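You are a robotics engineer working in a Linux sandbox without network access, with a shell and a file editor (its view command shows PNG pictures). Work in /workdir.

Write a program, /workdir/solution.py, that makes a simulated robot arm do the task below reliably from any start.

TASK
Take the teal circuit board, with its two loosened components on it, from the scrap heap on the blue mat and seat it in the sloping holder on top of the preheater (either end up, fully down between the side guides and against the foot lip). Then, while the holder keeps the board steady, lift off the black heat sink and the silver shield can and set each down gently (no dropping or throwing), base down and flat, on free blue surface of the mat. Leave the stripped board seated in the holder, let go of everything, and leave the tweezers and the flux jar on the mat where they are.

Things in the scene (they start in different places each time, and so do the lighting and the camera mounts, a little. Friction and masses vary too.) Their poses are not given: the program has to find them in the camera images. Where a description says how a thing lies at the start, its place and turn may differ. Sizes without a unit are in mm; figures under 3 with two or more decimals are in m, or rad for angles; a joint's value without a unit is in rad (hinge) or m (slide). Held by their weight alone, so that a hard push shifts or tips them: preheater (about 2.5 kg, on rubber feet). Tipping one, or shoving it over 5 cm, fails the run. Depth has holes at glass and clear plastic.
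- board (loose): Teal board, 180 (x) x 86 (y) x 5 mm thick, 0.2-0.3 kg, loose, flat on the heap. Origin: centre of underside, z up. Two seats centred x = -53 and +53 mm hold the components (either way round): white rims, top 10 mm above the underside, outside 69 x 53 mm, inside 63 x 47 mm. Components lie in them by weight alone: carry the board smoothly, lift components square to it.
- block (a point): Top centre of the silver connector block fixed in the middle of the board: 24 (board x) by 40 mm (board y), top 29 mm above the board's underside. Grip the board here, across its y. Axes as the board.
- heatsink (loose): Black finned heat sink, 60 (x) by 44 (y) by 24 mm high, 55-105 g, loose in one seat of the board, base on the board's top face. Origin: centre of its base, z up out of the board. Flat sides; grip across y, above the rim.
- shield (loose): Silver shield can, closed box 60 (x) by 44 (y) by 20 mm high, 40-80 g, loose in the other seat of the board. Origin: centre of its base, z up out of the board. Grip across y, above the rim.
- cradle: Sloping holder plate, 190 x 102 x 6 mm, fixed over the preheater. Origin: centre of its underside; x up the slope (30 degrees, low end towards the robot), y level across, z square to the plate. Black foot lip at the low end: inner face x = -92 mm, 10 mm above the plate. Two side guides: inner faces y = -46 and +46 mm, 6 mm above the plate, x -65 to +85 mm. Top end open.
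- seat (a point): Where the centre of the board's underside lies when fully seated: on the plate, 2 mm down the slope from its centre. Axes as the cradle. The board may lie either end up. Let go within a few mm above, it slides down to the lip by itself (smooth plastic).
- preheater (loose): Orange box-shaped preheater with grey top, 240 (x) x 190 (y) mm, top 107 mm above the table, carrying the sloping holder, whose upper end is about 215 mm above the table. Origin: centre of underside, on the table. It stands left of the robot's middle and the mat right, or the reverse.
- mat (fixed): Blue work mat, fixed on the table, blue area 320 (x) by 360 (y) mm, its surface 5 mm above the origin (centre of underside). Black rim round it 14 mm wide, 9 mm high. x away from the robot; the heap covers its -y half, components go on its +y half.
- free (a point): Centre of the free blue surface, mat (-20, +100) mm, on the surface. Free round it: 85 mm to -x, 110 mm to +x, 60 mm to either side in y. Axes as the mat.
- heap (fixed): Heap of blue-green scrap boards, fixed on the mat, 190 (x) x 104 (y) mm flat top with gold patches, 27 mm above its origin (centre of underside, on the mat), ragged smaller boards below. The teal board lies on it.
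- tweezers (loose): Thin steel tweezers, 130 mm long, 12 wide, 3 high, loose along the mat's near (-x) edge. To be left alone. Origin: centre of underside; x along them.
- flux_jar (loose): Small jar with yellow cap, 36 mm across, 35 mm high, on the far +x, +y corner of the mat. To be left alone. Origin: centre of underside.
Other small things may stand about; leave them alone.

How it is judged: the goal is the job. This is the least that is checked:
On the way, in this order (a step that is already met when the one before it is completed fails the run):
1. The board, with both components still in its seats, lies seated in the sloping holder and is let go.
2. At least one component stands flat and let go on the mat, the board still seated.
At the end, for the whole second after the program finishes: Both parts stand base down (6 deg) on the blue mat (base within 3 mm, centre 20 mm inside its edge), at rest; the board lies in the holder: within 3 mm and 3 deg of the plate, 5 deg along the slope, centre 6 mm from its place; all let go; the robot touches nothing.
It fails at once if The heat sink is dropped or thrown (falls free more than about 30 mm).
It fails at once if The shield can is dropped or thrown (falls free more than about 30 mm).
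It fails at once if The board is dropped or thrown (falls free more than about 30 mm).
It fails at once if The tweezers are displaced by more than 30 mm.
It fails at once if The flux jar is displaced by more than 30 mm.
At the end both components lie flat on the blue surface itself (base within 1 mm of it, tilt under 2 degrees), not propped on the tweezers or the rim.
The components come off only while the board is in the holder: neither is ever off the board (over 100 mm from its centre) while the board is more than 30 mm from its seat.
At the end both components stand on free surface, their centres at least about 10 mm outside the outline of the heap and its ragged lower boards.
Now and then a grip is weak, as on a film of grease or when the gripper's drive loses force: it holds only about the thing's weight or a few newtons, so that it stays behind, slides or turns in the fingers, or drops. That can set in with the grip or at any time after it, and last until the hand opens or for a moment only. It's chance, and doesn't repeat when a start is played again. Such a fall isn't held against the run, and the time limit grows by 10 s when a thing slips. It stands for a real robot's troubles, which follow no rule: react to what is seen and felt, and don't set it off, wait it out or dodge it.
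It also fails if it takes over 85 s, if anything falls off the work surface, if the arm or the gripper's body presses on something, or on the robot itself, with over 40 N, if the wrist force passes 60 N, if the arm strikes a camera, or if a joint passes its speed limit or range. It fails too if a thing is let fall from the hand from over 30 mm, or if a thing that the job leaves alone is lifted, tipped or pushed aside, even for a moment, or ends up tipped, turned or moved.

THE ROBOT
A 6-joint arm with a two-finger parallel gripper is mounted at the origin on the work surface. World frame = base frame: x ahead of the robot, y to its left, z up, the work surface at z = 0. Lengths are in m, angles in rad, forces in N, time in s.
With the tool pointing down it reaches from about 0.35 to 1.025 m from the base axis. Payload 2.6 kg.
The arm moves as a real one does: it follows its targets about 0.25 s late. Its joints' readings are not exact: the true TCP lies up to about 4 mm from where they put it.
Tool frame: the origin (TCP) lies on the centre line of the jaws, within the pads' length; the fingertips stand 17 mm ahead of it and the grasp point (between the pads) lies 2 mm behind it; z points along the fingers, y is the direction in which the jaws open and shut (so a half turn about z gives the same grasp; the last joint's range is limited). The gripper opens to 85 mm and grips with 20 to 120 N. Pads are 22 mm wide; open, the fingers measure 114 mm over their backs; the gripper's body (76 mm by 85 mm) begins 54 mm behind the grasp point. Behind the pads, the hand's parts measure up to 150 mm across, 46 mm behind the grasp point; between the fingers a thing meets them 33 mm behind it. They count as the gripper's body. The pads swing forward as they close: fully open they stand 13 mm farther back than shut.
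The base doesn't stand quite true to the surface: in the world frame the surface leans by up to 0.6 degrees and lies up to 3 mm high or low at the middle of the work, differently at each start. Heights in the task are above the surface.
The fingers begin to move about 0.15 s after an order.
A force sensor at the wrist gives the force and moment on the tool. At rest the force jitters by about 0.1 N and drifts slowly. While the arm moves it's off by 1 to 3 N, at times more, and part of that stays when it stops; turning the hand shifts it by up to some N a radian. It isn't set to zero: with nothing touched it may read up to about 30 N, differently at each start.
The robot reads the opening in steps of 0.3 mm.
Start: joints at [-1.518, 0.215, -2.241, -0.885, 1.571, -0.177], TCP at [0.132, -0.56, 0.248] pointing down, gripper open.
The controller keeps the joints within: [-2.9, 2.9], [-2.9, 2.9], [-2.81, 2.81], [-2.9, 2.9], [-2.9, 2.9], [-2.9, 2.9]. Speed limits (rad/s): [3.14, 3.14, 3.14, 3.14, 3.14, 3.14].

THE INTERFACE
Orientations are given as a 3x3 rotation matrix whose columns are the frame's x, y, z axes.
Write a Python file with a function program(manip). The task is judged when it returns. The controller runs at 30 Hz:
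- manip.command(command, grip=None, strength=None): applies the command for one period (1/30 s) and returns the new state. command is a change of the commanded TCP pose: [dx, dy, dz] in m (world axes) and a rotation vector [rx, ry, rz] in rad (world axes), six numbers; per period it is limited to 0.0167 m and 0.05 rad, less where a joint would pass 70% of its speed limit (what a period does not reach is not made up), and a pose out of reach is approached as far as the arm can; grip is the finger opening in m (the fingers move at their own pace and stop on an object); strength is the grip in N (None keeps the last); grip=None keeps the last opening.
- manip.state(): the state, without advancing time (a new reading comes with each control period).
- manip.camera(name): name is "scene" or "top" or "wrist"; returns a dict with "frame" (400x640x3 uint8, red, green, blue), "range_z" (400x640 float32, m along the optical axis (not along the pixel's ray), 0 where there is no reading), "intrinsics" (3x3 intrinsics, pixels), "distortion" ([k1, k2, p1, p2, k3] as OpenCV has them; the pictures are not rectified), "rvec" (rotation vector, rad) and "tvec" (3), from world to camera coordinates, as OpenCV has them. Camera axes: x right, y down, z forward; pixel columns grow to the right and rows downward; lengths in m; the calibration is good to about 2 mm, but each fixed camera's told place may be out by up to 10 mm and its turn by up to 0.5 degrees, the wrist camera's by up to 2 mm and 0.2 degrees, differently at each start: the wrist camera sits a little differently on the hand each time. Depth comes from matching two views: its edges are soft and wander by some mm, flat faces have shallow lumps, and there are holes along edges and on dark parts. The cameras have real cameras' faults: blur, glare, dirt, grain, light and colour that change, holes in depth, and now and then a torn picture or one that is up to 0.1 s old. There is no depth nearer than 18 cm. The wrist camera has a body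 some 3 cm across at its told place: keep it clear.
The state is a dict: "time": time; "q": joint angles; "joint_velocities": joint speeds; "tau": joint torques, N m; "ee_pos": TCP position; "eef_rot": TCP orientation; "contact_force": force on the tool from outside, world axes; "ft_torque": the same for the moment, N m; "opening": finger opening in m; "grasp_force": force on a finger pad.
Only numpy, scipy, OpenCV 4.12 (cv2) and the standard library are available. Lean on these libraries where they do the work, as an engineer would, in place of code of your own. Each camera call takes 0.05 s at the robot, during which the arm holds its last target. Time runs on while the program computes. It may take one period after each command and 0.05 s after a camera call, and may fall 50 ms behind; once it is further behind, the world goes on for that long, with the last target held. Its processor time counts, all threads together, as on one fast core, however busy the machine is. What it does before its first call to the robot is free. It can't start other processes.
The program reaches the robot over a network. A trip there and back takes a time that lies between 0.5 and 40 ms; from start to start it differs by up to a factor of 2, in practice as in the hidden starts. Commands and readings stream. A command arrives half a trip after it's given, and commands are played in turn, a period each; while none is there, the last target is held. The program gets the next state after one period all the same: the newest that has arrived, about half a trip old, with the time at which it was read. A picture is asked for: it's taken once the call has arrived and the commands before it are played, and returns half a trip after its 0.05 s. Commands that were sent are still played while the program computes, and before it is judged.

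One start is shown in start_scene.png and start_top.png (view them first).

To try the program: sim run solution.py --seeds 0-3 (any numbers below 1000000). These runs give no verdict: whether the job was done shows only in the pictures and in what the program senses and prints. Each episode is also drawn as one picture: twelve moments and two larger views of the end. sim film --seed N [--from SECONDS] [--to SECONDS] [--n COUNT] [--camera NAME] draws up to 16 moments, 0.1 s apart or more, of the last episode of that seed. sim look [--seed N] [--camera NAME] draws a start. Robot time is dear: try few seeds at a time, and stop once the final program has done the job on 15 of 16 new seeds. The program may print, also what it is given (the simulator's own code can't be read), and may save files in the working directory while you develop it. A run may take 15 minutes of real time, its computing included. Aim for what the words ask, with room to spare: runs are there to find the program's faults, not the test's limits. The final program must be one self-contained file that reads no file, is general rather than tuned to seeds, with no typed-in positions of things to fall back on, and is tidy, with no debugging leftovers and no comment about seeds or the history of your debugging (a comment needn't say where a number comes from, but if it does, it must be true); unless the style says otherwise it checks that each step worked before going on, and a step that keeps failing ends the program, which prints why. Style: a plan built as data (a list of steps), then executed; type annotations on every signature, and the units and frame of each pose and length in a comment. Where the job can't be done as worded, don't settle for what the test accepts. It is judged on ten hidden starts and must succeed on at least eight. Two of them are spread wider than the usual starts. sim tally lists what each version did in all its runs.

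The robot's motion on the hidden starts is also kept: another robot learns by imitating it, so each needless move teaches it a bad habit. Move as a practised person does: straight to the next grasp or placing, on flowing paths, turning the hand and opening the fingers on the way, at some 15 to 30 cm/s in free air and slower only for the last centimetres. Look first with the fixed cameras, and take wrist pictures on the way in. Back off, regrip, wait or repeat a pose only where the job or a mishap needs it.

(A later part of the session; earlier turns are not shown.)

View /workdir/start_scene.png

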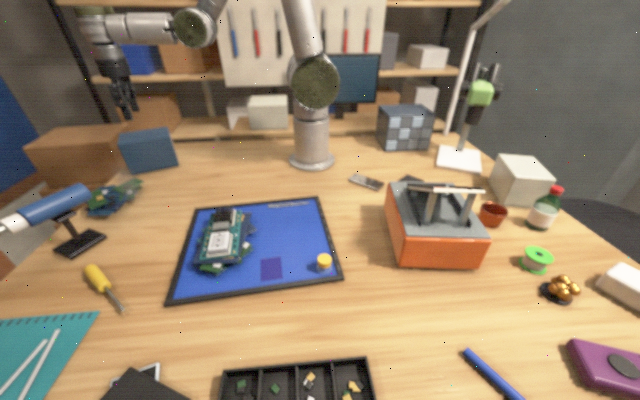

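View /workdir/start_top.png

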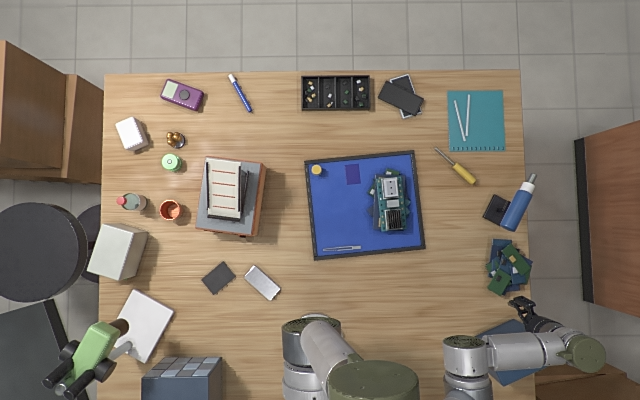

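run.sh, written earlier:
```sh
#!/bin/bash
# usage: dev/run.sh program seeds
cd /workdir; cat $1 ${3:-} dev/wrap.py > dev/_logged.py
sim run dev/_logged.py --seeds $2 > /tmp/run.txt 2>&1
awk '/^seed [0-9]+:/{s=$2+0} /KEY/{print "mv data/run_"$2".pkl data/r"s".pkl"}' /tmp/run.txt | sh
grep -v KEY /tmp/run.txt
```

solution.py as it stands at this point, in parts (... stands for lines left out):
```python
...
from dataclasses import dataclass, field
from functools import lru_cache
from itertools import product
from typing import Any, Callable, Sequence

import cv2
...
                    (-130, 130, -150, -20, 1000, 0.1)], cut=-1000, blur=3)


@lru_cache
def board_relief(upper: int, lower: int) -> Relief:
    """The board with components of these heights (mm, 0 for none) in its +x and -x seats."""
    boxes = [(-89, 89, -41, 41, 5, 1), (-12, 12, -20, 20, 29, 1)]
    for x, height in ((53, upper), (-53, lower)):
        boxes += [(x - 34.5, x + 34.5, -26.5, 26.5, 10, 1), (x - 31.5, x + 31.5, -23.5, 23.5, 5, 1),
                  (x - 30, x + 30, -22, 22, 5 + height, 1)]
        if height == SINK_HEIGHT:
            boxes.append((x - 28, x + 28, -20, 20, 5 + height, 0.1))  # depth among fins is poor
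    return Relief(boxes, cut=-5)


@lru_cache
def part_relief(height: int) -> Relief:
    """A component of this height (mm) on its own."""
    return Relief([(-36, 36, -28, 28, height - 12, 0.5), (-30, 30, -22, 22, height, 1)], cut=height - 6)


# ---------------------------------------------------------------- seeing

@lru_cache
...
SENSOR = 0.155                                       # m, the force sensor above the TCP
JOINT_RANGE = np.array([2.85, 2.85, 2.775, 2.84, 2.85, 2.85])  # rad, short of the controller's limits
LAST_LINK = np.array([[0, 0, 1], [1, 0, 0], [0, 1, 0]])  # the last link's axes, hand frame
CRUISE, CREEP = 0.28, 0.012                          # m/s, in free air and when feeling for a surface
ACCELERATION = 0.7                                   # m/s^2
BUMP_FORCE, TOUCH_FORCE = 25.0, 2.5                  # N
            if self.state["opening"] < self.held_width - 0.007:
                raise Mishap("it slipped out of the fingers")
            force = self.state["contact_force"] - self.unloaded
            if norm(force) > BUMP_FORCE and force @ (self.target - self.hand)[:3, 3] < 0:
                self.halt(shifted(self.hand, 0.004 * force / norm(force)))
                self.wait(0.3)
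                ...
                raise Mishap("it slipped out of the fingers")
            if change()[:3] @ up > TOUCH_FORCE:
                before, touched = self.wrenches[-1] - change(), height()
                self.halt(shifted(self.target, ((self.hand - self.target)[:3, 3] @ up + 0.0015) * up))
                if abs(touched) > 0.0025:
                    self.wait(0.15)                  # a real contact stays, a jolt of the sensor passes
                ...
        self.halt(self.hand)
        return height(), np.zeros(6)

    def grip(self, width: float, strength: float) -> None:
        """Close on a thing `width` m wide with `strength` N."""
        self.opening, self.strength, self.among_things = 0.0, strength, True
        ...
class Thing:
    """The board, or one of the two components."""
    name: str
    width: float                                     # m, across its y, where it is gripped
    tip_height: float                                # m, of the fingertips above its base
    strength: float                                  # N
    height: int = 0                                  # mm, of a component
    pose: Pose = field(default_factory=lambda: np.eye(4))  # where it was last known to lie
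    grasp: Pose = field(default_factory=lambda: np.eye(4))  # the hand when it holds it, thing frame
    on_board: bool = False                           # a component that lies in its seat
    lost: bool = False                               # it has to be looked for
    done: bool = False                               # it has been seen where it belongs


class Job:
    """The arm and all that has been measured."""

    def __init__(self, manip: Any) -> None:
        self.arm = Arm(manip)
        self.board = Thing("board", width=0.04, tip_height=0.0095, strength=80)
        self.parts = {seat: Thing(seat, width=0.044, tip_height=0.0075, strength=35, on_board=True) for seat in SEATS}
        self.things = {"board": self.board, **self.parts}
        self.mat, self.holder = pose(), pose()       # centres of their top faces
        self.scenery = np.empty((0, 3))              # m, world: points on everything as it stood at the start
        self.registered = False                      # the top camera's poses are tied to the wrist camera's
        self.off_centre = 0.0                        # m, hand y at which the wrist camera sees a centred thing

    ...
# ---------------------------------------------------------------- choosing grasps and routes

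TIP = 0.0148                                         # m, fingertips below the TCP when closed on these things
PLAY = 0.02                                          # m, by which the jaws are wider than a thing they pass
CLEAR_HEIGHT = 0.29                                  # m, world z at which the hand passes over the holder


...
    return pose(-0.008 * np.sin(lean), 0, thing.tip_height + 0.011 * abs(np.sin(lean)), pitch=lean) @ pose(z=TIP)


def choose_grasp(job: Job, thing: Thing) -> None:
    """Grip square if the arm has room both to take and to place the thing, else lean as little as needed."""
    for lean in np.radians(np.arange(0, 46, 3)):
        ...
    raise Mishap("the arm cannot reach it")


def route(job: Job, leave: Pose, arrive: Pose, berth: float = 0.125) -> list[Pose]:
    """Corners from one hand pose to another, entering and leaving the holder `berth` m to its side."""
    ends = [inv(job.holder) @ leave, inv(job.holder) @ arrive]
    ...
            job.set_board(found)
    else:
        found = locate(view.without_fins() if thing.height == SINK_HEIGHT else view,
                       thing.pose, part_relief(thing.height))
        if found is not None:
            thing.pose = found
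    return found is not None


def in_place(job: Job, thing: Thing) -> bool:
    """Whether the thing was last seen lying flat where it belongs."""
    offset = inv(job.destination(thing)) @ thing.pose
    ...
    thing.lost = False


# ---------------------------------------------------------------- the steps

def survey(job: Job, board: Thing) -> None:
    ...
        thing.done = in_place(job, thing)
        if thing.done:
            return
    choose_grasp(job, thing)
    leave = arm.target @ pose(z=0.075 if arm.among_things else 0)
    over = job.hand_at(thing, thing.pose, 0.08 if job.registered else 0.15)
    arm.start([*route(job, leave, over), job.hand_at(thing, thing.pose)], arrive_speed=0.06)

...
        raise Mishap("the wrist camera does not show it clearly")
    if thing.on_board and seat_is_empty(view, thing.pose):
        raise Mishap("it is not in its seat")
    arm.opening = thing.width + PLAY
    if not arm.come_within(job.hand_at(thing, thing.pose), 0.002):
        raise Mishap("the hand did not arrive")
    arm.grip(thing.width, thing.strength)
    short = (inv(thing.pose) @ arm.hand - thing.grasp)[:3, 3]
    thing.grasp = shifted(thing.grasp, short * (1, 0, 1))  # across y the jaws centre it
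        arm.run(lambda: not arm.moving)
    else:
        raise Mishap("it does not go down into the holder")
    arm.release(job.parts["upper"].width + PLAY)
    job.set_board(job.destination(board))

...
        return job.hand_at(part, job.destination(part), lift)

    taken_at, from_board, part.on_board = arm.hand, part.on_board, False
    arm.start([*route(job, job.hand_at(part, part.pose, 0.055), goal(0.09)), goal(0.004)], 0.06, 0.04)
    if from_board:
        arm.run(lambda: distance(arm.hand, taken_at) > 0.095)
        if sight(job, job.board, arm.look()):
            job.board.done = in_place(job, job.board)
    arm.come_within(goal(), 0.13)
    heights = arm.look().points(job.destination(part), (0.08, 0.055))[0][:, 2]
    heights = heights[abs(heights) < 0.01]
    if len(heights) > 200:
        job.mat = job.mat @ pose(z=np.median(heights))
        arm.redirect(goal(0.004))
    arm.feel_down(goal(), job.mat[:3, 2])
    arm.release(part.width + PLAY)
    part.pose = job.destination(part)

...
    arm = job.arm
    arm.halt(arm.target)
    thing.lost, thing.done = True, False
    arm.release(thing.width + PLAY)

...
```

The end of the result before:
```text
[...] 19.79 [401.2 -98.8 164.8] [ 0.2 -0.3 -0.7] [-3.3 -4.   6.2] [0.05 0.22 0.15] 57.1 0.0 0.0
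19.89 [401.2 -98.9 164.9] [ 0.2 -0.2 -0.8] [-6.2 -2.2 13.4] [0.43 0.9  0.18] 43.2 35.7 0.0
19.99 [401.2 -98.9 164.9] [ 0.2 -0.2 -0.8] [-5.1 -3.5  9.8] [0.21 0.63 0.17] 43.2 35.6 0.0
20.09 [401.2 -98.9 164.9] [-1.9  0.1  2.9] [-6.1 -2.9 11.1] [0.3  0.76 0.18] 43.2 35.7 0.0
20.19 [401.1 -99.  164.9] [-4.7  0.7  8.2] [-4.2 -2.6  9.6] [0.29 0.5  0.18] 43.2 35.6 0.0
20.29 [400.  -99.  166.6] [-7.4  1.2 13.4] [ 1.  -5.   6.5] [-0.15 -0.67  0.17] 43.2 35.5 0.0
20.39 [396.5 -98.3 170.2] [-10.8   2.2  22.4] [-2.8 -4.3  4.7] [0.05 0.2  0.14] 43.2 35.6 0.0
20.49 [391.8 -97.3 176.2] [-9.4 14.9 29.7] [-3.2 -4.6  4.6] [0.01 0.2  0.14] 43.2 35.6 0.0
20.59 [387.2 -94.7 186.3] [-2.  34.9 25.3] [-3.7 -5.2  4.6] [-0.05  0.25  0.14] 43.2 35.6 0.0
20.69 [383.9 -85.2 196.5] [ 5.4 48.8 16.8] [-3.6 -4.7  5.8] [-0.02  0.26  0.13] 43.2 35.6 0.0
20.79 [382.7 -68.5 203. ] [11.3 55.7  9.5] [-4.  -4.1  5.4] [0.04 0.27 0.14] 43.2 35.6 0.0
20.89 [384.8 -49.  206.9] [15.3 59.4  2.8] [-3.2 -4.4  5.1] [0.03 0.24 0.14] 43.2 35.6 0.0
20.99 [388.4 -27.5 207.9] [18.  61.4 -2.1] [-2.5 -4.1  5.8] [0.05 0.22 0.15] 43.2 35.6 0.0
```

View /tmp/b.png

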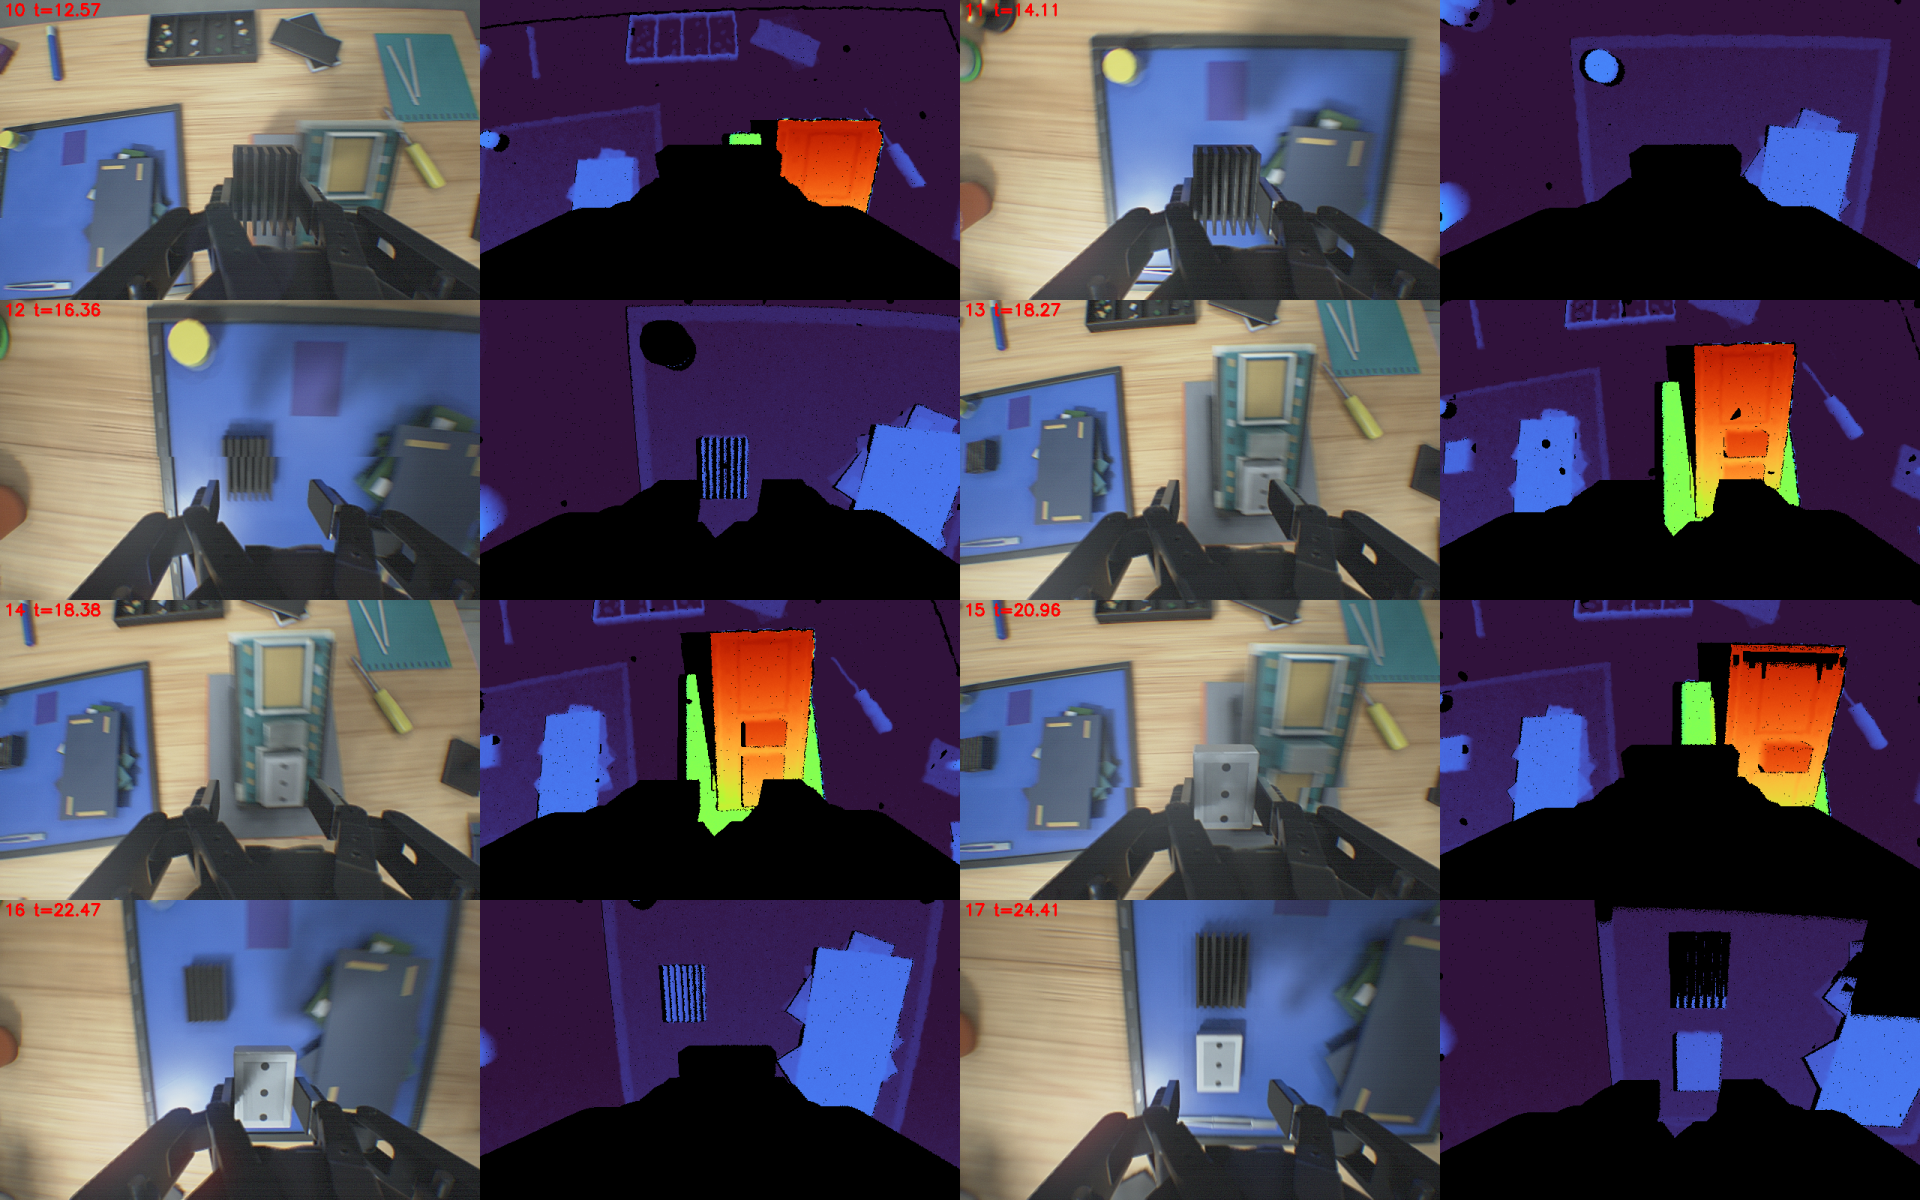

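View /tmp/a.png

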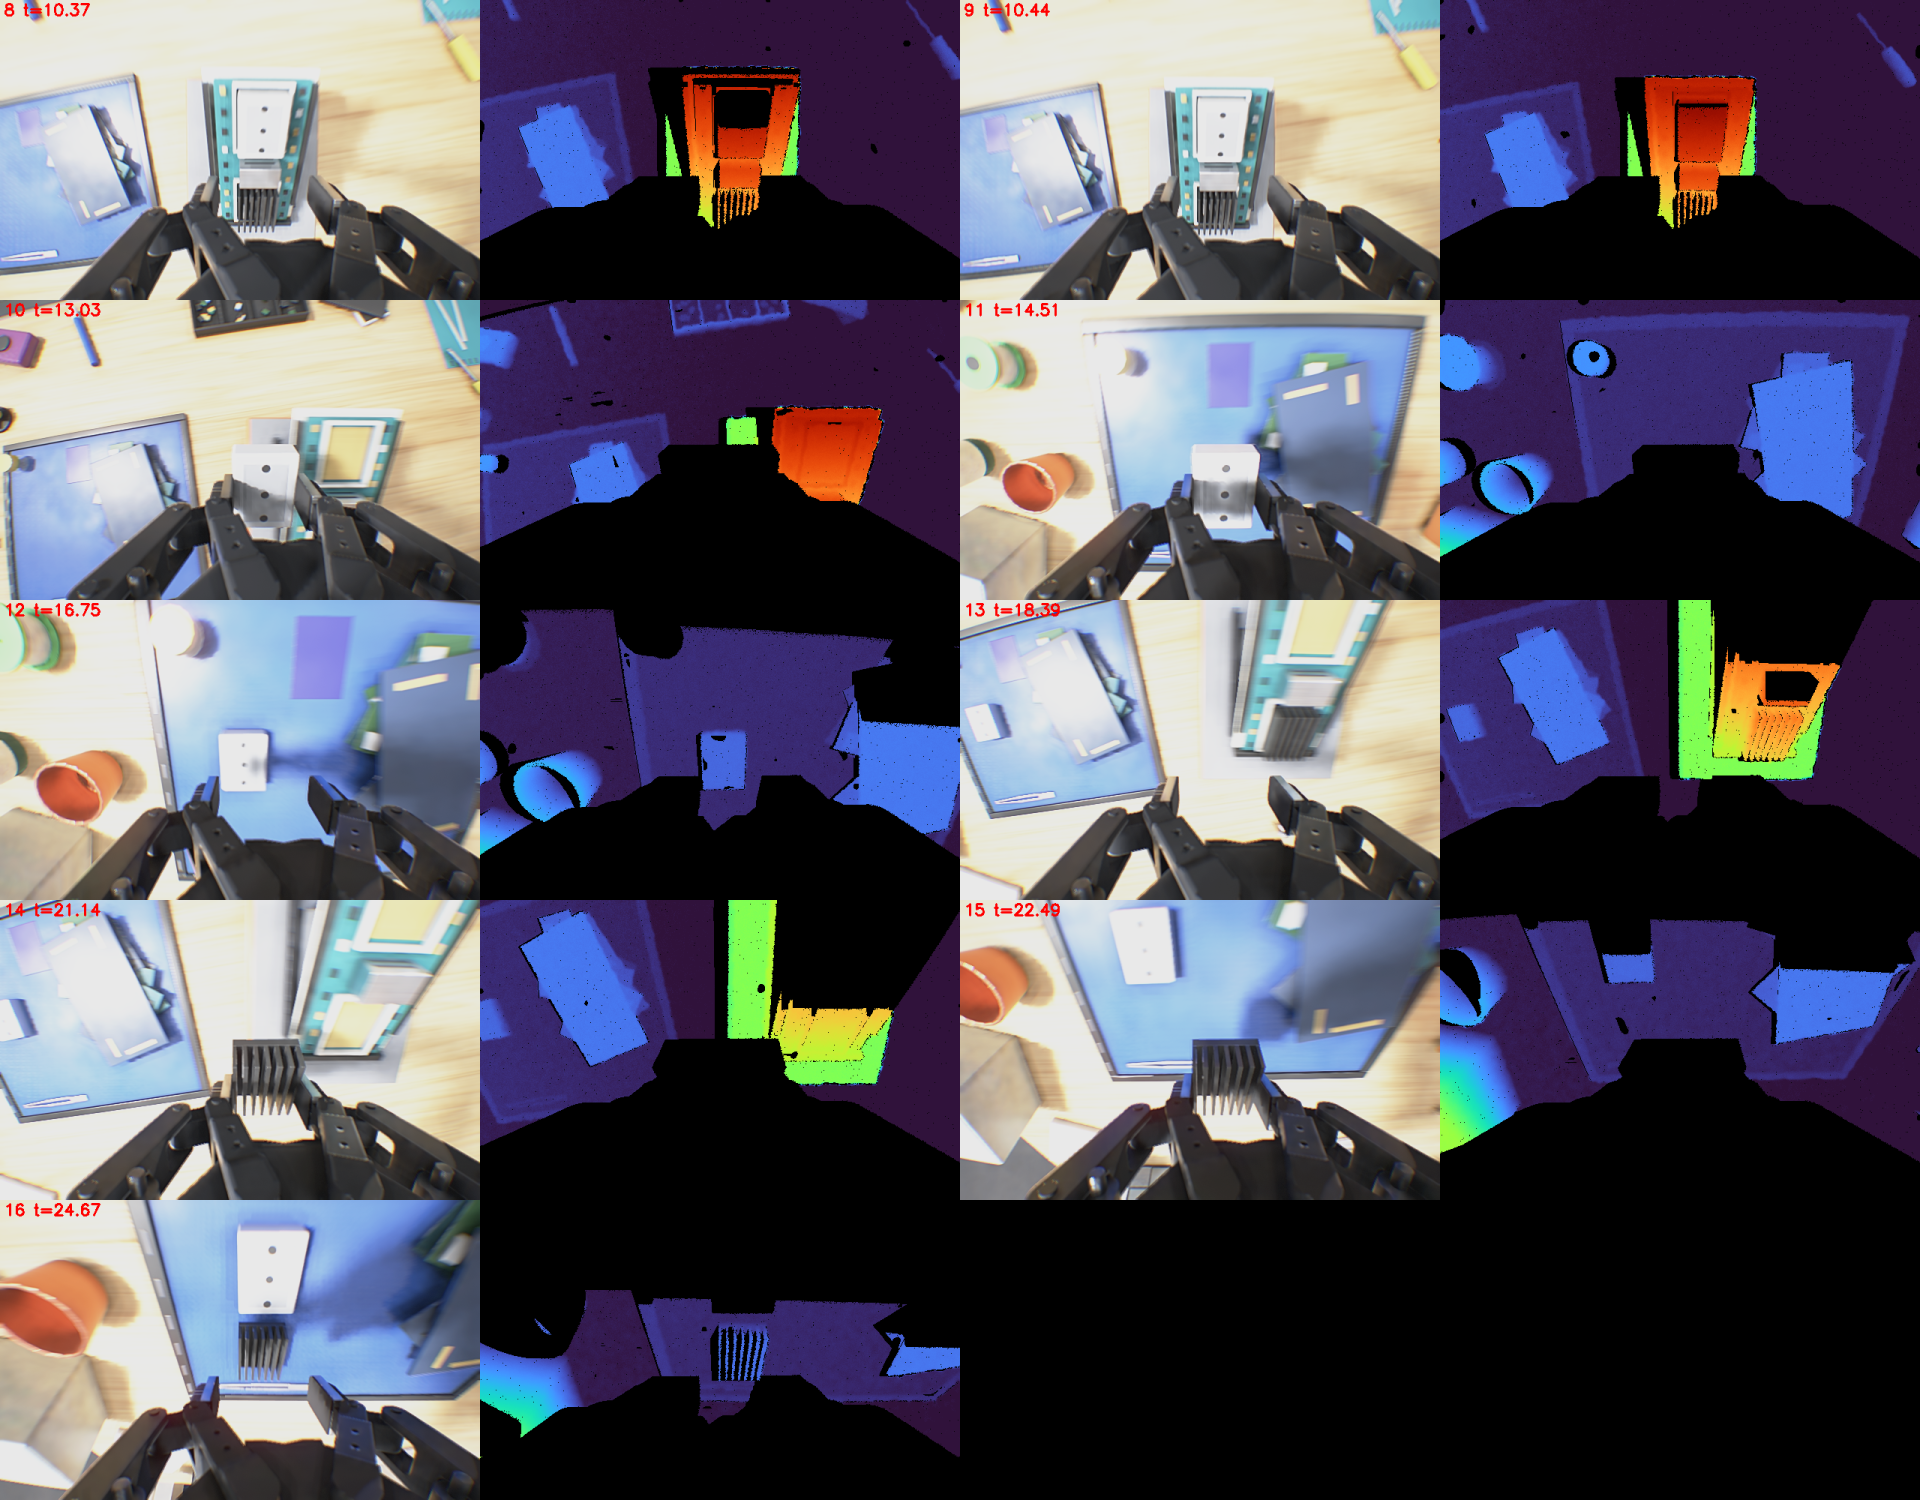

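```bash
cd /workdir; python3 - <<'E'
s=open('solution.py').read()
def rep(a,b):
    global s
    assert a in s,a
    s=s.replace(a,b)
def between(a,b,new):
    global s
    i=s.index(a);j=s.index(b,i);s=s[:i]+new+s[j:]
rep("CRUISE, CREEP = 0.28, 0.012 ","CRUISE, CREEP = 0.28, 0.008 ")
rep("strength=80","strength=55")
rep("if norm(force) > BUMP_FORCE and force @ (self.target - self.hand)[:3, 3] < 0:","if norm(force) > BUMP_FORCE and force @ (self.target - self.hand)[:3, 3] < -0.003 * norm(force):")
rep("@ up + 0.0015) * up))","@ up + 0.002) * up))")
rep("goal(0.004)","goal(0.003)")
between("@lru_cache\ndef part_relief","# ---------------------------------------------------------------- seeing",'''@lru_cache
def part_relief(length: int, width: int, height: int) -> Relief:
    """A component on its own, with these sizes (mm) in its x, y and z."""
    x, y = length / 2, width / 2
    return Relief([(-x - 6, x + 6, -y - 6, y + 6, height - 12, 0.5), (-x, x, -y, y, height, 1)], cut=height - 6)


''')
between("    width: float  ","    pose: Pose = field",'''    length: int                                      # mm, in its x
    width: int                                       # mm, in its y, across which it is gripped
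    tip_height: float                                # m, of the fingertips above its base
    strength: float                                  # N
    height: int = 29                                 # mm
''')
rep('''    done: bool = False                               # it has been seen where it belongs
''','''    done: bool = False                               # it has been seen where it belongs

    @property
    def passing(self) -> float:
        """The opening (m) at which the jaws pass it."""
        return self.width / 1000 + 0.02

    def contains(self, points: Array, margin: float) -> Array:
        """Which points (m, world) lie within `margin` m of its box."""
        local = transform(inv(self.pose), points) - (0, 0, self.height / 2000)
        return (abs(local) < np.array([self.length, self.width, self.height]) / 2000 + margin).all(1)
''')
rep('Thing("board", width=0.04, tip_height','Thing("board", 24, 40, tip_height')
rep('        self.board = Thing("board", 24, 40, tip_height=0.0095, strength=55)','        self.board = Thing("board", 24, 40, tip_height=0.0095, strength=55)  # the sizes of its block')
rep("Thing(seat, width=0.044, tip","Thing(seat, 60, 44, tip")
rep("PLAY = 0.02                                          # m, by which the jaws are wider than a thing they pass\n","")
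rep("thing.width + PLAY","thing.passing");rep("part.width + PLAY","part.passing");rep('job.parts["upper"].width + PLAY','job.parts["upper"].passing')
rep("arm.grip(thing.width,","arm.grip(thing.width / 1000,")
rep("part_relief(thing.height))","part_relief(thing.length, thing.width, thing.height))")
rep("        self.registered = False ","        self.obstacles = np.empty((0, 3))            # m, world: points round a thing that lies astray\n        self.registered = False ")
between("def choose_grasp","def route(",'''def hand_is_clear(hand: Pose, opening: float, obstacles: Array) -> bool:
    """Whether the hand, opened to `opening` m, keeps clear of the obstacle points (m, world)."""
    x, y, z = transform(inv(hand), obstacles).T
    fingers = (abs(x) < 0.013) & (abs(y) < opening / 2 + 0.016) & (z > -TIP) & (z < 0.03)
    knuckles = (abs(x) < 0.023) & (abs(y) < 0.075) & (z > 0.025) & (z < 0.07)
    body = (abs(x) < 0.045) & (abs(y) < 0.05) & (z > 0.048)
    camera = (abs(x - 0.067) < 0.025) & (abs(y - 0.018) < 0.025) & (z > 0.1)
    return np.count_nonzero(fingers | knuckles | body | camera) < 8


def turn_frame(job: Job, thing: Thing) -> None:
    """Describe the thing anew, its frame turned to the next pair of sides that can be gripped."""
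    if thing is job.board:
        upper, lower = job.parts.values()
        upper.height, lower.height = lower.height, upper.height
        job.set_board(thing.pose @ pose(yaw=np.pi))
    else:
        thing.pose = thing.pose @ pose(yaw=np.pi / 2)
        thing.length, thing.width = thing.width, thing.length


def choose_grasp(job: Job, thing: Thing) -> None:
    """Take the squarest grasp, with the least turn of the wrist, that suits both taking and placing."""
    options = []
    for turns in range(1 if thing.on_board else 2 if thing is job.board else 4):
        spin = abs(joints(thing.pose)[0][5])
        for lean in np.radians([*range(0, 46, 3), -10, -20, -30]):
            grasp = pose(y=job.off_centre) @ leaning_grasp(thing, lean)
            hands = [place @ pose(z=lift) @ grasp for place in (thing.pose, job.destination(thing)) for lift in (0, 0.03)]
            if spin < 2.4 and all(room(hand) > 0.015 for hand in hands) \\
                    and all(hand_is_clear(hand, thing.passing, job.obstacles) for hand in hands[:2]):
                options.append((abs(lean) + 0.2 * spin + 0.02 * thing.width, turns, grasp))
                break
        if not thing.on_board:
            turn_frame(job, thing)
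    if not options:
        raise Mishap("the hand cannot get at it")
    _, turns, thing.grasp = min(options, key=lambda option: option[0])
    for _ in range(turns):
        turn_frame(job, thing)


''')
between("def in_place","# ---------------------------------------------------------------- the steps",'''def lies_flat(found: Pose, place: Pose, tilt: float, gap: float) -> bool:
    """Whether a pose lies in the xy plane of `place`, to `tilt` rad and `gap` m."""
    return angle(found[:3, 2], place[:3, 2]) < tilt and abs((inv(place) @ found)[2, 3]) < gap


def in_place(job: Job, thing: Thing) -> bool:
    """Whether the thing was last seen lying flat where it belongs."""
    place = job.destination(thing)
    offset = abs(inv(place) @ thing.pose)
    if thing is job.board:
        return lies_flat(thing.pose, place, 0.04, 0.003) and offset[:2, 3].max() < 0.0045 and offset[1, 0] < 0.06
    return lies_flat(thing.pose, place, 0.09, 0.005) and (offset[:2, 3] < (0.015, 0.025)).all()


# ---------------------------------------------------------------- finding a thing that has fallen

def strangers(job: Job, thing: Thing, points: Array) -> list[Array]:
    """Groups of points (m, world) that stand above the scenery and are no other known thing, largest first."""
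    half, cell = np.array([210, 160]), 0.005
    shape = 2 * half[::-1] + 1
    index, inside = cells(job.scenery, half, cell)
    ground = np.zeros(shape.prod(), np.float32)
    np.maximum.at(ground, index, job.scenery[inside, 2])
    ground = cv2.dilate(ground.reshape(shape), np.ones((5, 5), np.uint8)).ravel()
    if thing is not job.board:
        points = points[~job.board.contains(points, 0.004)]
        points = points[~(abs(transform(inv(job.board.pose), points)) < (0.1, 0.055, 0.013)).all(1)]
        for part in job.parts.values():
            if part is not thing:
                points = points[~part.contains(points, 0.005)]
    index, inside = cells(points, half, cell)
    new = points[inside, 2] > ground[index] + 0.006
    points, index = points[inside][new], index[new]
    occupied = np.bincount(index, minlength=shape.prod()).reshape(shape) > 1
    occupied = cv2.morphologyEx(occupied.astype(np.uint8), cv2.MORPH_CLOSE, np.ones((3, 3), np.uint8))
    _, labels, stats, _ = cv2.connectedComponentsWithStats(occupied)
    areas = stats[1:, cv2.CC_STAT_AREA]
    return [points[labels.ravel()[index] == label + 1] for label in np.argsort(-areas)[:4] if areas[label] > 25]


def top_face(points: Array) -> Pose:
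    """Centre of the largest upward face of a group of points (m, world), x along the group's length."""
    points = points[::1 + len(points) // 1500]
    triples = points[np.random.default_rng(0).integers(len(points), size=(150, 3))]
    normals = np.cross(triples[:, 1] - triples[:, 0], triples[:, 2] - triples[:, 0])
    normals /= np.copysign(norm(normals, axis=1) + 1e-12, normals[:, 2])[:, None]
    support = (abs(points @ normals.T - (triples[:, 0] * normals).sum(1)) < 0.002).sum(0) * (normals[:, 2] > 0.6)
    face = pose(*triples[support.argmax(), 0])
    face[:3, :3] = Rotation.align_vectors(normals[support.argmax()], (0, 0, 1))[0].as_matrix()
    local = transform(inv(face), points)
    centre, (first, second), degrees = cv2.minAreaRect(local[:, :2].astype(np.float32))
    return face @ pose(*centre, yaw=np.radians(degrees + 90 * (second > first)))


def recognise(job: Job, thing: Thing, view: View, group: Array) -> bool:
    """Whether the thing lies, right side up, where this group of points (m, world) is; if so, note its pose."""
    face, before = top_face(group), thing.pose
    if thing is job.board:
        for depth in (0.027, 0.005):                 # the face is the components' tops or the board's own
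            job.set_board(face @ pose(z=-depth))
            tell_components_apart(job, view)
            if sight(job, thing, view):
                return True
        job.set_board(before)
        return False
    for yaw in (0, np.pi / 2):
        thing.pose = face @ pose(z=-thing.height / 1000, yaw=yaw)
        if sight(job, thing, view):
            return True
    thing.pose = before
    return False


def lookouts(job: Job, thing: Thing) -> Iterator[Pose]:
    """Hand poses to look from: over the thing's last place if that is near, over the hand's, then all round."""
    over = job.hand_at(thing, thing.pose, 0.09)
    places = [job.arm.hand, job.holder @ pose(x=-0.12), job.mat, job.holder @ pose(x=0.15)]
    if distance(job.arm.hand, over) < 0.11:
        yield over
    for place in places:
        yield with_room(pose(*place[:2, 3], CLEAR_HEIGHT, yaw=coordinates(job.holder)[3]))


def find_again(job: Job, thing: Thing) -> None:
    """Look for a thing that is not where it was thought to be, and note what stands round it."""
    arm = job.arm
    thing.on_board = False
    for lookout in lookouts(job, thing):
        arm.go([arm.target @ pose(z=0.06 if arm.among_things else 0), lookout])
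        view = arm.look()
        points = view.points(lookout @ pose(z=-0.25), (0.35, 0.45))[0]
        points = transform(lookout @ pose(z=-0.25), points)
        if sight(job, thing, view) or any(recognise(job, thing, view, group) for group in strangers(job, thing, points)):
            break
    else:
        raise Mishap("it cannot be found lying right side up")
    thing.lost = False
    if thing is job.board:
        if any(part.on_board and seat_is_empty(view, part.pose) for part in job.parts.values()):
            raise Mishap("a component has fallen off it")
        return
    own_seat = job.board.pose @ SEATS[thing.name]
    if lies_flat(thing.pose, own_seat, 0.07, 0.003) and distance(thing.pose, own_seat) < 0.005:
        thing.on_board, thing.pose, thing.length, thing.width = True, own_seat, 60, 44
        return
    if angle(thing.pose[:3, 2], job.mat[:3, 2]) < 0.06:
        thing.pose = pose(*coordinates(thing.pose)[:4])
    points = np.vstack([points[~thing.contains(points, 0.005)], job.scenery[job.scenery[:, 2] > thing.pose[2, 3] + 0.04]])
    job.obstacles = points[norm(points - thing.pose[:3, 3], axis=1) < 0.25]


''')
rep("Callable, Sequence","Callable, Iterator, Sequence")
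rep("    choose_grasp(job, thing)\n","    choose_grasp(job, thing)\n    job.obstacles = np.empty((0, 3))\n")
between("    if from_board:","    arm.come_within(goal(), 0.13)",'''    if from_board and not any(other.on_board for other in job.parts.values()):
        arm.run(lambda: distance(arm.hand, taken_at) > 0.095)
        board = locate(arm.look(), job.board.pose, job.board_shape())  # a partial view, good for height and tilt
        if board is not None:
            job.board.done = lies_flat(board, job.destination(job.board), 0.045, 0.003)
''')
open('solution.py','w').write(s)
E
cat >> dev/dbg.py <<'E'
_st=Arm.step
def _step(s):
    _st(s)
    w=s.held_width>0 and s.state['grasp_force']<15
    if w!=getattr(s,'_w',False) and s.held_width>0: print(_t(),'WEAK' if w else 'weak over',round(s.state['grasp_force'],1))
    s._w=w
Arm.step=_step
E
dev/run.sh solution.py 2-7 dev/dbg.py
```

```text
seed 2: ran (24.23 s, 0.27 s of it while the program computed)
  peaks (forces smoothed over 0.04 s; joint_speed as a share of its limit): {'wrist_N': 10.66, 'joint_speed': 0.36}
  printed:
    2.40 loc B [ 519.5 -244.5   29.7    1.2    0.1    0.6] d [-16.9  -0.8 -10.6   1.2   0.4   0.2]
    2.96 loc B [ 519.4 -245.2   29.8    1.1    0.1    0.4] d [-0.1 -0.7  0.1 -0.1  0.  -0.2]
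    4.30 GRIP 38.8 60.5 pitch 0.0
    6.50 loc H [438.6 249.8 166.  -10.5 -29.6   0.3] d [ 2.7 -3.9 -1.1 -1.1  0.6 -0.8]
    6.50   held [ 0.9 -0.5 -2.6  0.1 -1.3 -0.1]
    6.63 loc H [438.7 248.9 165.8  -9.8 -29.7   0.1] d [ 0.1 -0.9 -0.2  0.6 -0.1  0.1]
    6.63   held [-0.  -0.1 -2.7  0.1 -1.4 -0. ]
    6.90 loc H None d None
    6.90   held [-0.  -0.1 -2.2  0.1 -1.  -0. ]
    7.53   held [-0.4 -0.2  0.5  0.2  0.2 -0.1]
    8.93 TOUCH 0.0 [-2.7   0.43  3.38 -0.17  0.08 -0.13] [ 0.1  0.   0.  -0.  -0.1 -0. ]
    9.80 loc B [435.8 249.3 164.5 -10.6 -29.8   0.1] d [-1.1 -0.5  0.1 -0.4 -0.2 -0.3]
    9.80 INPLACE board True [-1.1 -0.5  0.1 -0.4 -0.2 -0.3]
    9.80 loc B [435.7 249.  164.3 -10.8 -29.8   0.3] d [-0.1 -0.3 -0.1 -0.2  0.   0.1]
    11.28 GRIP 43.2 39.5 pitch -29.9
    14.61 TOUCH 0.4 [-0.61  0.35  3.14  0.05  0.12 -0.01] [-0.3  0.2  0.4 -0.  -0.1 -0. ]
    15.47 loc P [539.9 -55.7   4.1  -6.3   0.3   0.8] d [-1.6 -0.3  0.  -0.3  0.5  0.4]
    15.47 INPLACE upper True [-1.6 -0.3  0.  -0.3  0.5  0.4]
    16.84 loc B [435.8 249.3 164.4 -10.3 -29.8   0.2] d [ 0.1  0.3  0.1  0.4 -0.   0.1]
    18.41 GRIP 42.8 36.2 pitch -14.9
    19.44 loc B [430.  252.4 160.9 -12.7 -29.8   1.3] d [-7.2  1.9  0.  -2.1  0.  -0.1]
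    21.82 TOUCH 0.0 [-0.41  0.76  3.98  0.1   0.43 -0.03] [-0.3  0.2 -0.1 -0.  -0.  -0. ]
    22.68 loc P [457.9 -46.3   4.9  -6.    0.1   0.2] d [-0.1  0.5  0.1 -0.   0.4 -0.2]
    22.68 INPLACE lower True [-0.1  0.5  0.1 -0.   0.4 -0.2]
    The board is seated and both components stand on the mat.
seed 3: ran (30.97 s, 0.28 s of it while the program computed)
  peaks (forces smoothed over 0.04 s; joint_speed as a share of its limit): {'wrist_N': 6.49, 'joint_speed': 0.24}
  printed:
    3.91 loc B [559.5  96.6  32.6  -5.3  -0.1   0.6] d [-7.5 11.1 -4.8 -2.3  0.7  0.6]
    4.41 loc B [559.1  96.   32.3  -4.8  -0.2   0.1] d [-0.3 -0.6 -0.3  0.5 -0.1 -0.4]
    5.81 GRIP 38.8 60.5 pitch -0.3
    7.58 loc H [ 603.5 -300.4  163.6   -7.8  -30.2    0.4] d [-2.9 -0.4 -2.   1.   0.6  1. ]
    7.58   held [-0.7 -0.6 -4.5  0.1  0.3  0.1]
    7.72 loc H [ 603.  -300.3  163.3   -7.9  -30.2    0.5] d [-0.5  0.1  0.  -0.1  0.   0.1]
    7.72   held [ 0.   0.1 -1.1 -0.  -0.7  0.1]
    7.88 loc H [ 603.  -300.2  163.2   -7.8  -30.2    0.3] d [-0.4  0.  -0.   0.  -0.  -0.1]
    7.88   held [-0.1  0.  -0.5  0.  -0.9  0.1]
    8.53   held [ 0.1  0.1 -1.3  0.  -0.5  0. ]
    9.96 TOUCH -0.3 [-2.98  0.95  3.12  0.15  0.33  0.04] [ 0.   0.3 -0.3  0.  -0.1  0. ]
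    10.82 loc B [ 601.1 -299.5  162.1   -8.3  -30.3    0.6] d [-0.4  0.5 -0.  -0.4 -0.1 -0.1]
    10.82 INPLACE board True [-0.4  0.5 -0.  -0.4 -0.1 -0.1]
    10.82 loc B [ 601.3 -299.8  162.3   -7.8  -30.2    0.4] d [ 0.3 -0.3  0.   0.4  0.   0. ]
    12.27 GRIP 42.8 38.8 pitch -30.3
    16.47 TOUCH 0.5 [-0.89 -0.08  2.6   0.    0.2   0.01] [-0.2  0.3  0.5 -0.  -0.1  0. ]
    17.33 loc P [591.7 289.8   5.8   2.3  -0.4  -0.1] d [-0.   1.2  0.3 -0.7  0.4  0. ]
    17.33 INPLACE upper True [-0.   1.2  0.3 -0.7  0.4  0. ]
    19.37 loc B [ 601.8 -299.8  162.5   -8.2  -30.3    0.5] d [ 0.5  0.1 -0.  -0.3 -0.1 -0.1]
    20.88 GRIP 43.2 37.8 pitch -30.4
    21.14 WEAK 13.6
    21.4 s, set_down (lower): it slipped out of the fingers
    22.61 loc P [ 553.6 -291.3  139.    -8.2  -30.2    2. ] d [-1.1  1.6 -0.6  0.   0.1  1.5]
    22.61 INPLACE lower False [  17.5 -579.   134.3  -11.2  -29.6    0.4]
    22.61 loc B [ 601.8 -299.6  162.6   -8.   -30.2    0.4] d [-0.   0.2  0.1  0.1  0.1  0.1]
    24.38 GRIP 43.2 38.2 pitch -30.3
    25.41 loc B [ 601.8 -300.3  162.5   -8.4  -30.     0.5] d [ 0.1 -0.8 -0.1 -0.3  0.2 -0.1]
    28.55 TOUCH 0.4 [-0.94 -0.09  3.08 -0.02  0.25  0.01] [-0.2  0.3  0.4 -0.  -0.1  0. ]
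    29.42 loc P [507.3 285.3   4.8   2.9   0.3   1.4] d [-0.6  1.2 -0.3 -0.1  1.   1.5]
    29.42 INPLACE lower True [-0.6  1.2 -0.3 -0.1  1.   1.5]
    The board is seated and both components stand on the mat.
seed 4: ran (25.88 s, 0.14 s of it while the program computed)
  peaks (forces smoothed over 0.04 s; joint_speed as a share of its limit): {'wrist_N': 9.21, 'joint_speed': 0.26}
  printed:
    2.27 loc B [ 556.9 -304.5   32.7    1.4    0.7    0.3] d [4.4 3.2 2.8 4.4 0.3 0.6]
    2.76 loc B [ 556.9 -305.1   32.9    1.3    0.7    0. ] d [-0.  -0.6  0.2 -0.1  0.  -0.3]
    4.24 GRIP 38.8 61.0 pitch 0.6
    6.79 loc H [486.1 307.5 165.9  -7.3 -29.3  -0.3] d [-2.7 -8.8  4.5 -1.3  0.3 -0.7]
    6.79   held [ 0.7 -0.3 -0.5 -0.1 -0.7  0. ]
    6.91 loc H [485.8 307.1 165.7  -7.3 -29.3  -0.4] d [-0.3 -0.4 -0.  -0.   0.  -0. ]
    6.91   held [ 0.1  0.  -0.1  0.  -0.4  0. ]
    7.22 loc H [486.2 307.3 165.7  -7.  -29.4  -0.4] d [ 0.1  0.1 -0.2  0.2 -0.   0. ]
    7.22   held [-0.  -0.1  0.6  0.1  0.1  0. ]
    7.91   held [-0.   0.1  0.7 -0.   0.1  0. ]
    9.29 TOUCH -0.1 [-2.02  0.04  2.04 -0.07  0.17 -0.06] [ 0.  -0.2 -0.1 -0.  -0.1 -0.1]
    10.16 loc B [484.  307.3 164.6  -7.8 -29.4  -0.2] d [-0.3 -0.3  0.  -0.5 -0.1 -0.1]
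    10.16 INPLACE board True [-0.3 -0.3  0.  -0.5 -0.1 -0.1]
    10.16 loc B [483.9 307.4 164.5  -7.7 -29.3  -0.3] d [-0.2  0.1 -0.   0.1  0.1 -0. ]
    11.68 GRIP 43.2 39.5 pitch -29.4
    15.45 TOUCH 0.2 [-0.7   0.52  2.99  0.09  0.13 -0.  ] [-0.2  0.1  0.2 -0.  -0.1 -0. ]
    16.32 loc P [ 585.2 -131.4    5.4   -6.7    1.1    0.9] d [-1.7  0.2  0.2 -0.7  0.7  1.2]
    16.32 INPLACE upper True [-1.7  0.2  0.2 -0.7  0.7  1.2]
    18.06 loc B [484.2 308.2 164.6  -7.5 -29.4  -0.2] d [ 0.2  0.8 -0.   0.2 -0.1  0.2]
    19.67 GRIP 43.2 37.6 pitch -29.5
    20.73 loc B [484.  308.6 164.7  -7.6 -29.3  -0.2] d [-0.2  0.4  0.2 -0.   0.1 -0. ]
    23.45 TOUCH 0.5 [-1.13  0.33  4.34  0.22  0.33  0.02] [-0.3  0.1  0.5 -0.  -0.1 -0. ]
    24.32 loc P [ 502.8 -122.3    6.7   -5.6    0.7   -0. ] d [-0.6  0.7  0.5  0.4  0.3  0.3]
    24.32 INPLACE lower True [-0.6  0.7  0.5  0.4  0.3  0.3]
    The board is seated and both components stand on the mat.
seed 5: ran (30.83 s, 0.34 s of it while the program computed)
  peaks (forces smoothed over 0.04 s; joint_speed as a share of its limit): {'wrist_N': 7.63, 'joint_speed': 0.33}
  printed:
    3.72 loc B [585.1 103.8  32.   -6.5   0.4   0.6] d [-0.8  2.1  2.4 -3.5  0.4 -0.1]
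    4.20 loc B [585.1 103.8  32.   -6.2   0.4   0.3] d [ 0.1  0.  -0.   0.2 -0.1 -0.2]
    5.61 GRIP 38.8 60.4 pitch 0.2
    5.86 WEAK 14.4
    6.3 s, seat (board): it slipped out of the fingers
    7.66 loc B [584.5 102.8  31.9  -6.3   0.3   0.3] d [-0.5 -1.  -0.1 -0.1 -0.  -0.1]
    7.66 INPLACE board False [ -55.5  350.9 -120.5    6.6   30.2    2.9]
    7.66 loc B [584.8 102.9  31.9  -6.3   0.3   0.3] d [ 0.3  0.1  0.  -0.  -0.   0.1]
    9.53 GRIP 38.8 60.4 pitch 0.2
    11.18 loc H [ 501.1 -238.9  161.8  -11.1  -29.5    0.8] d [0.1 0.7 0.6 1.1 0.4 0.7]
    11.18   held [ 0.8 -0.9 -1.1 -0.1 -0.3  0. ]
    11.32 loc H [ 501.8 -239.1  162.2  -10.6  -29.6    0.6] d [ 0.9 -0.1  0.   0.4 -0.   0. ]
    11.32   held [ 0.1 -0.1 -1.6 -0.  -0.4 -0. ]
    11.57 loc H [ 502.  -239.1  162.2  -11.   -29.6    0.7] d [ 0.6  0.  -0.1 -0.1 -0.  -0.1]
    11.57   held [-0.1 -0.  -1.   0.  -0.2  0. ]
    12.25   held [ 0.   0.  -1.  -0.  -0.3  0. ]
    13.63 TOUCH -0.3 [-2.47  0.27  2.26  0.14  0.09  0.09] [ 0.   0.5 -0.3  0.  -0.1  0.1]
    14.53 loc B [ 500.9 -237.8  161.3  -11.   -29.7    0.7] d [ 0.6  1.1 -0.3 -0.  -0.1  0.1]
    14.53 INPLACE board True [ 0.6  1.1 -0.3 -0.  -0.1  0.1]
    14.53 loc B [ 500.9 -238.1  161.3  -10.8  -29.7    0.7] d [ 0.  -0.3  0.   0.2 -0.   0. ]
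    16.00 GRIP 42.8 38.9 pitch -29.7
    19.98 TOUCH 0.5 [-1.06 -0.48  2.95 -0.13  0.25  0.  ] [-0.3  0.2  0.5 -0.  -0.   0. ]
    20.85 loc P [576.9 285.6   6.4  -3.5   0.2   0. ] d [ 0.4  0.8  0.3 -0.5  0.2 -0.6]
    20.85 INPLACE upper True [ 0.4  0.8  0.3 -0.5  0.2 -0.6]
    22.73 loc B [ 501.  -238.2  161.3  -11.1  -29.7    0.6] d [ 0.2 -0.  -0.1 -0.2 -0.  -0.2]
    24.34 GRIP 43.2 37.0 pitch -20.8
    25.41 loc B [ 495.  -246.2  158.4  -10.8  -29.2    0.8] d [-5.2 -9.  -0.3  0.3  0.5  0.4]
    28.34 TOUCH 0.5 [-0.88 -0.7   4.43 -0.21  0.47  0.  ] [-0.4  0.2  0.4 -0.  -0.   0. ]
    29.24 loc P [493.6 289.9   6.   -2.2   0.3   0.8] d [ 0.9  0.8 -0.2  0.8  0.3  0.2]
    29.24 INPLACE lower True [ 0.9  0.8 -0.2  0.8  0.3  0.2]
    The board is seated and both components stand on the mat.
seed 6: ran (23.58 s, 0.28 s of it while the program computed)
  peaks (forces smoothed over 0.04 s; joint_speed as a share of its limit): {'wrist_N': 9.76, 'joint_speed': 0.35}
  printed:
    2.26 loc B [ 475.1 -199.5   34.2  -23.5    0.9    0.3] d [-1.4  7.2  1.6 -5.5  0.7  0.8]
    2.76 loc B [ 474.9 -201.1   34.3  -23.3    0.8   -0.1] d [ 0.4 -1.5  0.1  0.2 -0.1 -0.4]
    4.20 GRIP 38.8 60.7 pitch 0.7
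    6.38 loc H [519.1 283.8 168.   -4.1 -29.3   0.1] d [  1.7 -12.4   3.2  -1.1   0.4  -0.2]
    6.38   held [ 1.4 -0.9  0.9 -0.1 -0.4 -0. ]
    6.50 loc H [519.  283.5 167.8  -3.9 -29.2  -0. ] d [-0.1 -0.4 -0.1  0.2  0.1  0. ]
    6.50   held [ 0.   0.1  0.8  0.1 -0.7 -0. ]
    6.62 loc H [519.3 283.7 167.9  -3.6 -29.2  -0.1] d [ 0.2  0.1 -0.1  0.4  0.   0.1]
    6.62   held [-0.  -0.2  1.   0.  -0.4 -0. ]
    7.37   held [-0.  -0.2  1.8 -0.   0.2  0. ]
    8.84 TOUCH -0.5 [-1.83 -0.49  2.33  0.01  0.04  0.02] [-0.1  0.2 -0.5 -0.  -0.   0. ]
    9.71 loc B [516.3 283.9 166.3  -4.2 -29.3   0.1] d [-1.2  0.1  0.  -0.3 -0.  -0. ]
    9.71 INPLACE board True [-1.2  0.1  0.  -0.3 -0.  -0. ]
    9.71 loc B [516.2 283.7 166.2  -4.3 -29.2   0.1] d [-0.1 -0.2 -0.1 -0.1  0.1 -0.1]
    11.23 GRIP 43.2 39.5 pitch -29.3
    14.38 TOUCH 1.1 [-1.1   0.38  4.01  0.13  0.33  0.01] [-0.2  0.2  1.1 -0.  -0.1  0. ]
    15.25 loc P [516.2  -4.4   7.6   0.3   1.2   1.2] d [-0.8  0.2  0.7  0.3  0.9  1.5]
    15.25 INPLACE upper True [-0.8  0.2  0.7  0.3  0.9  1.5]
    16.43 loc B [517.  284.6 166.6  -3.9 -29.3   0.2] d [ 0.8  1.   0.   0.3 -0.1  0.3]
    17.98 GRIP 42.8 37.5 pitch -29.4
    19.01 loc B [516.7 287.8 166.6  -7.6 -29.1   1.8] d [-0.5  3.1  0.2 -3.2  0.1 -0.2]
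    21.14 TOUCH 1.3 [-0.54  0.44  3.12  0.14  0.24  0.01] [-0.3  0.3  1.3 -0.  -0.   0. ]
    22.01 loc P [431.8  -3.5   8.9   0.4   0.8   0.2] d [-1.1  1.1  0.9  0.4  0.5  0.5]
    22.01 INPLACE lower True [-1.1  1.1  0.9  0.4  0.5  0.5]
    The board is seated and both components stand on the mat.
seed 7: ran (31.57 s, 0.28 s of it while the program computed)
  peaks (forces smoothed over 0.04 s; joint_speed as a share of its limit): {'wrist_N': 7.9, 'joint_speed': 0.33}
  printed:
    4.06 loc B [424.4 193.2  36.2  -1.4   0.2   0.4] d [-3.9  2.9  2.7  4.6  0.7 -0.3]
    4.53 loc B [424.5 192.9  36.   -1.6   0.1   0.3] d [ 0.1 -0.4 -0.1 -0.2 -0.1 -0.2]
    6.21 GRIP 38.8 60.4 pitch 0.0
    6.83 WEAK 4.3
    6.9 s, seat (board): it slipped out of the fingers
    8.19 loc B [422.6 190.5  36.   -1.4   0.1   0.1] d [-1.8 -2.4 -0.   0.2 -0.1 -0.2]
    8.19 INPLACE board False [-190.5  347.7  -42.6   -5.1   30.5   -3.2]
    8.19 loc B [422.6 190.4  36.   -1.3   0.1   0.2] d [-0.1 -0.1  0.   0.1  0.1  0.1]
    10.12 GRIP 38.8 60.0 pitch 0.0
    11.83 loc H [ 584.5 -147.6  166.6    7.2  -29.8    0.6] d [-0.2  3.1  0.1  4.   0.7  2.2]
    11.83   held [ 1.6 -0.  -0.6  0.1 -0.3 -0. ]
    11.98 loc H [ 584.4 -147.7  166.5    7.2  -29.9    0.7] d [-0.2 -0.  -0.1 -0.  -0.   0.1]
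    11.98   held [ 0.2  0.2 -0.8 -0.2 -0.2  0. ]
    12.17 loc H [ 583.8 -147.7  166.1    7.4  -29.9    0.4] d [-0.7  0.  -0.1  0.1  0.  -0.2]
    12.17   held [-0.  -0.1 -0.3 -0.  -0.5  0. ]
    12.82   held [ 0.   0.3 -1.4  0.  -0.7  0. ]
    14.27 TOUCH -0.4 [-2.02  0.24  1.79 -0.03  0.04 -0.03] [ 0.   0.4 -0.4  0.  -0.1  0. ]
    15.13 loc B [ 581.8 -147.1  164.8    7.   -29.9    0.6] d [-0.9  0.9 -0.2 -0.2 -0.  -0.1]
    15.13 INPLACE board True [-0.9  0.9 -0.2 -0.2 -0.  -0.1]
    15.13 loc B [ 581.8 -146.9  164.9    6.8  -29.9    0.5] d [ 0.   0.2  0.1 -0.1 -0.  -0.1]
    16.66 GRIP 42.8 38.9 pitch -30.0
    20.64 TOUCH 1.1 [-0.72 -0.45  3.33 -0.15  0.22 -0.  ] [-0.2  0.3  1.1  0.  -0.1  0. ]
    21.51 loc P [461.3 382.8  10.4  -2.9  -0.    0.3] d [-0.3  0.9  0.8  0.1  0.5 -0.4]
    21.51 INPLACE upper True [-0.3  0.9  0.8  0.1  0.5 -0.4]
    23.43 loc B [ 582.  -146.7  165.1    9.4  -30.    -0.8] d [ 0.4  0.2  0.1  2.3 -0.1 -0. ]
    23.54 loc B [ 582.1 -147.   165.     6.8  -30.     0.6] d [-0.1 -0.2 -0.1 -2.3 -0.   0.1]
    25.06 GRIP 43.2 37.4 pitch -30.0
    26.09 loc B [ 582.3 -148.7  165.3    9.2  -29.8   -0.6] d [ 0.2 -1.8  0.2  2.1  0.1  0. ]
    29.12 TOUCH 1.3 [-0.61 -0.47  3.34 -0.19  0.22  0.  ] [-0.3  0.2  1.3  0.  -0.   0. ]
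    29.99 loc P [376.7 386.8  10.   -2.1   0.2   0.8] d [-1.   0.4  0.5  0.9  0.7  0.1]
    29.99 INPLACE lower True [-1.   0.4  0.5  0.9  0.7  0.1]
    The board is seated and both components stand on the mat.
seed 2 drawn, picture: /workdir/pics/film_42_2.png
seed 3 drawn, picture: /workdir/pics/film_42_3.png
seed 4 drawn, picture: /workdir/pics/film_42_4.png
seed 5 drawn, picture: /workdir/pics/film_42_5.png
seed 6 drawn, picture: /workdir/pics/film_42_6.png
seed 7 drawn, picture: /workdir/pics/film_42_7.png
6 run
```

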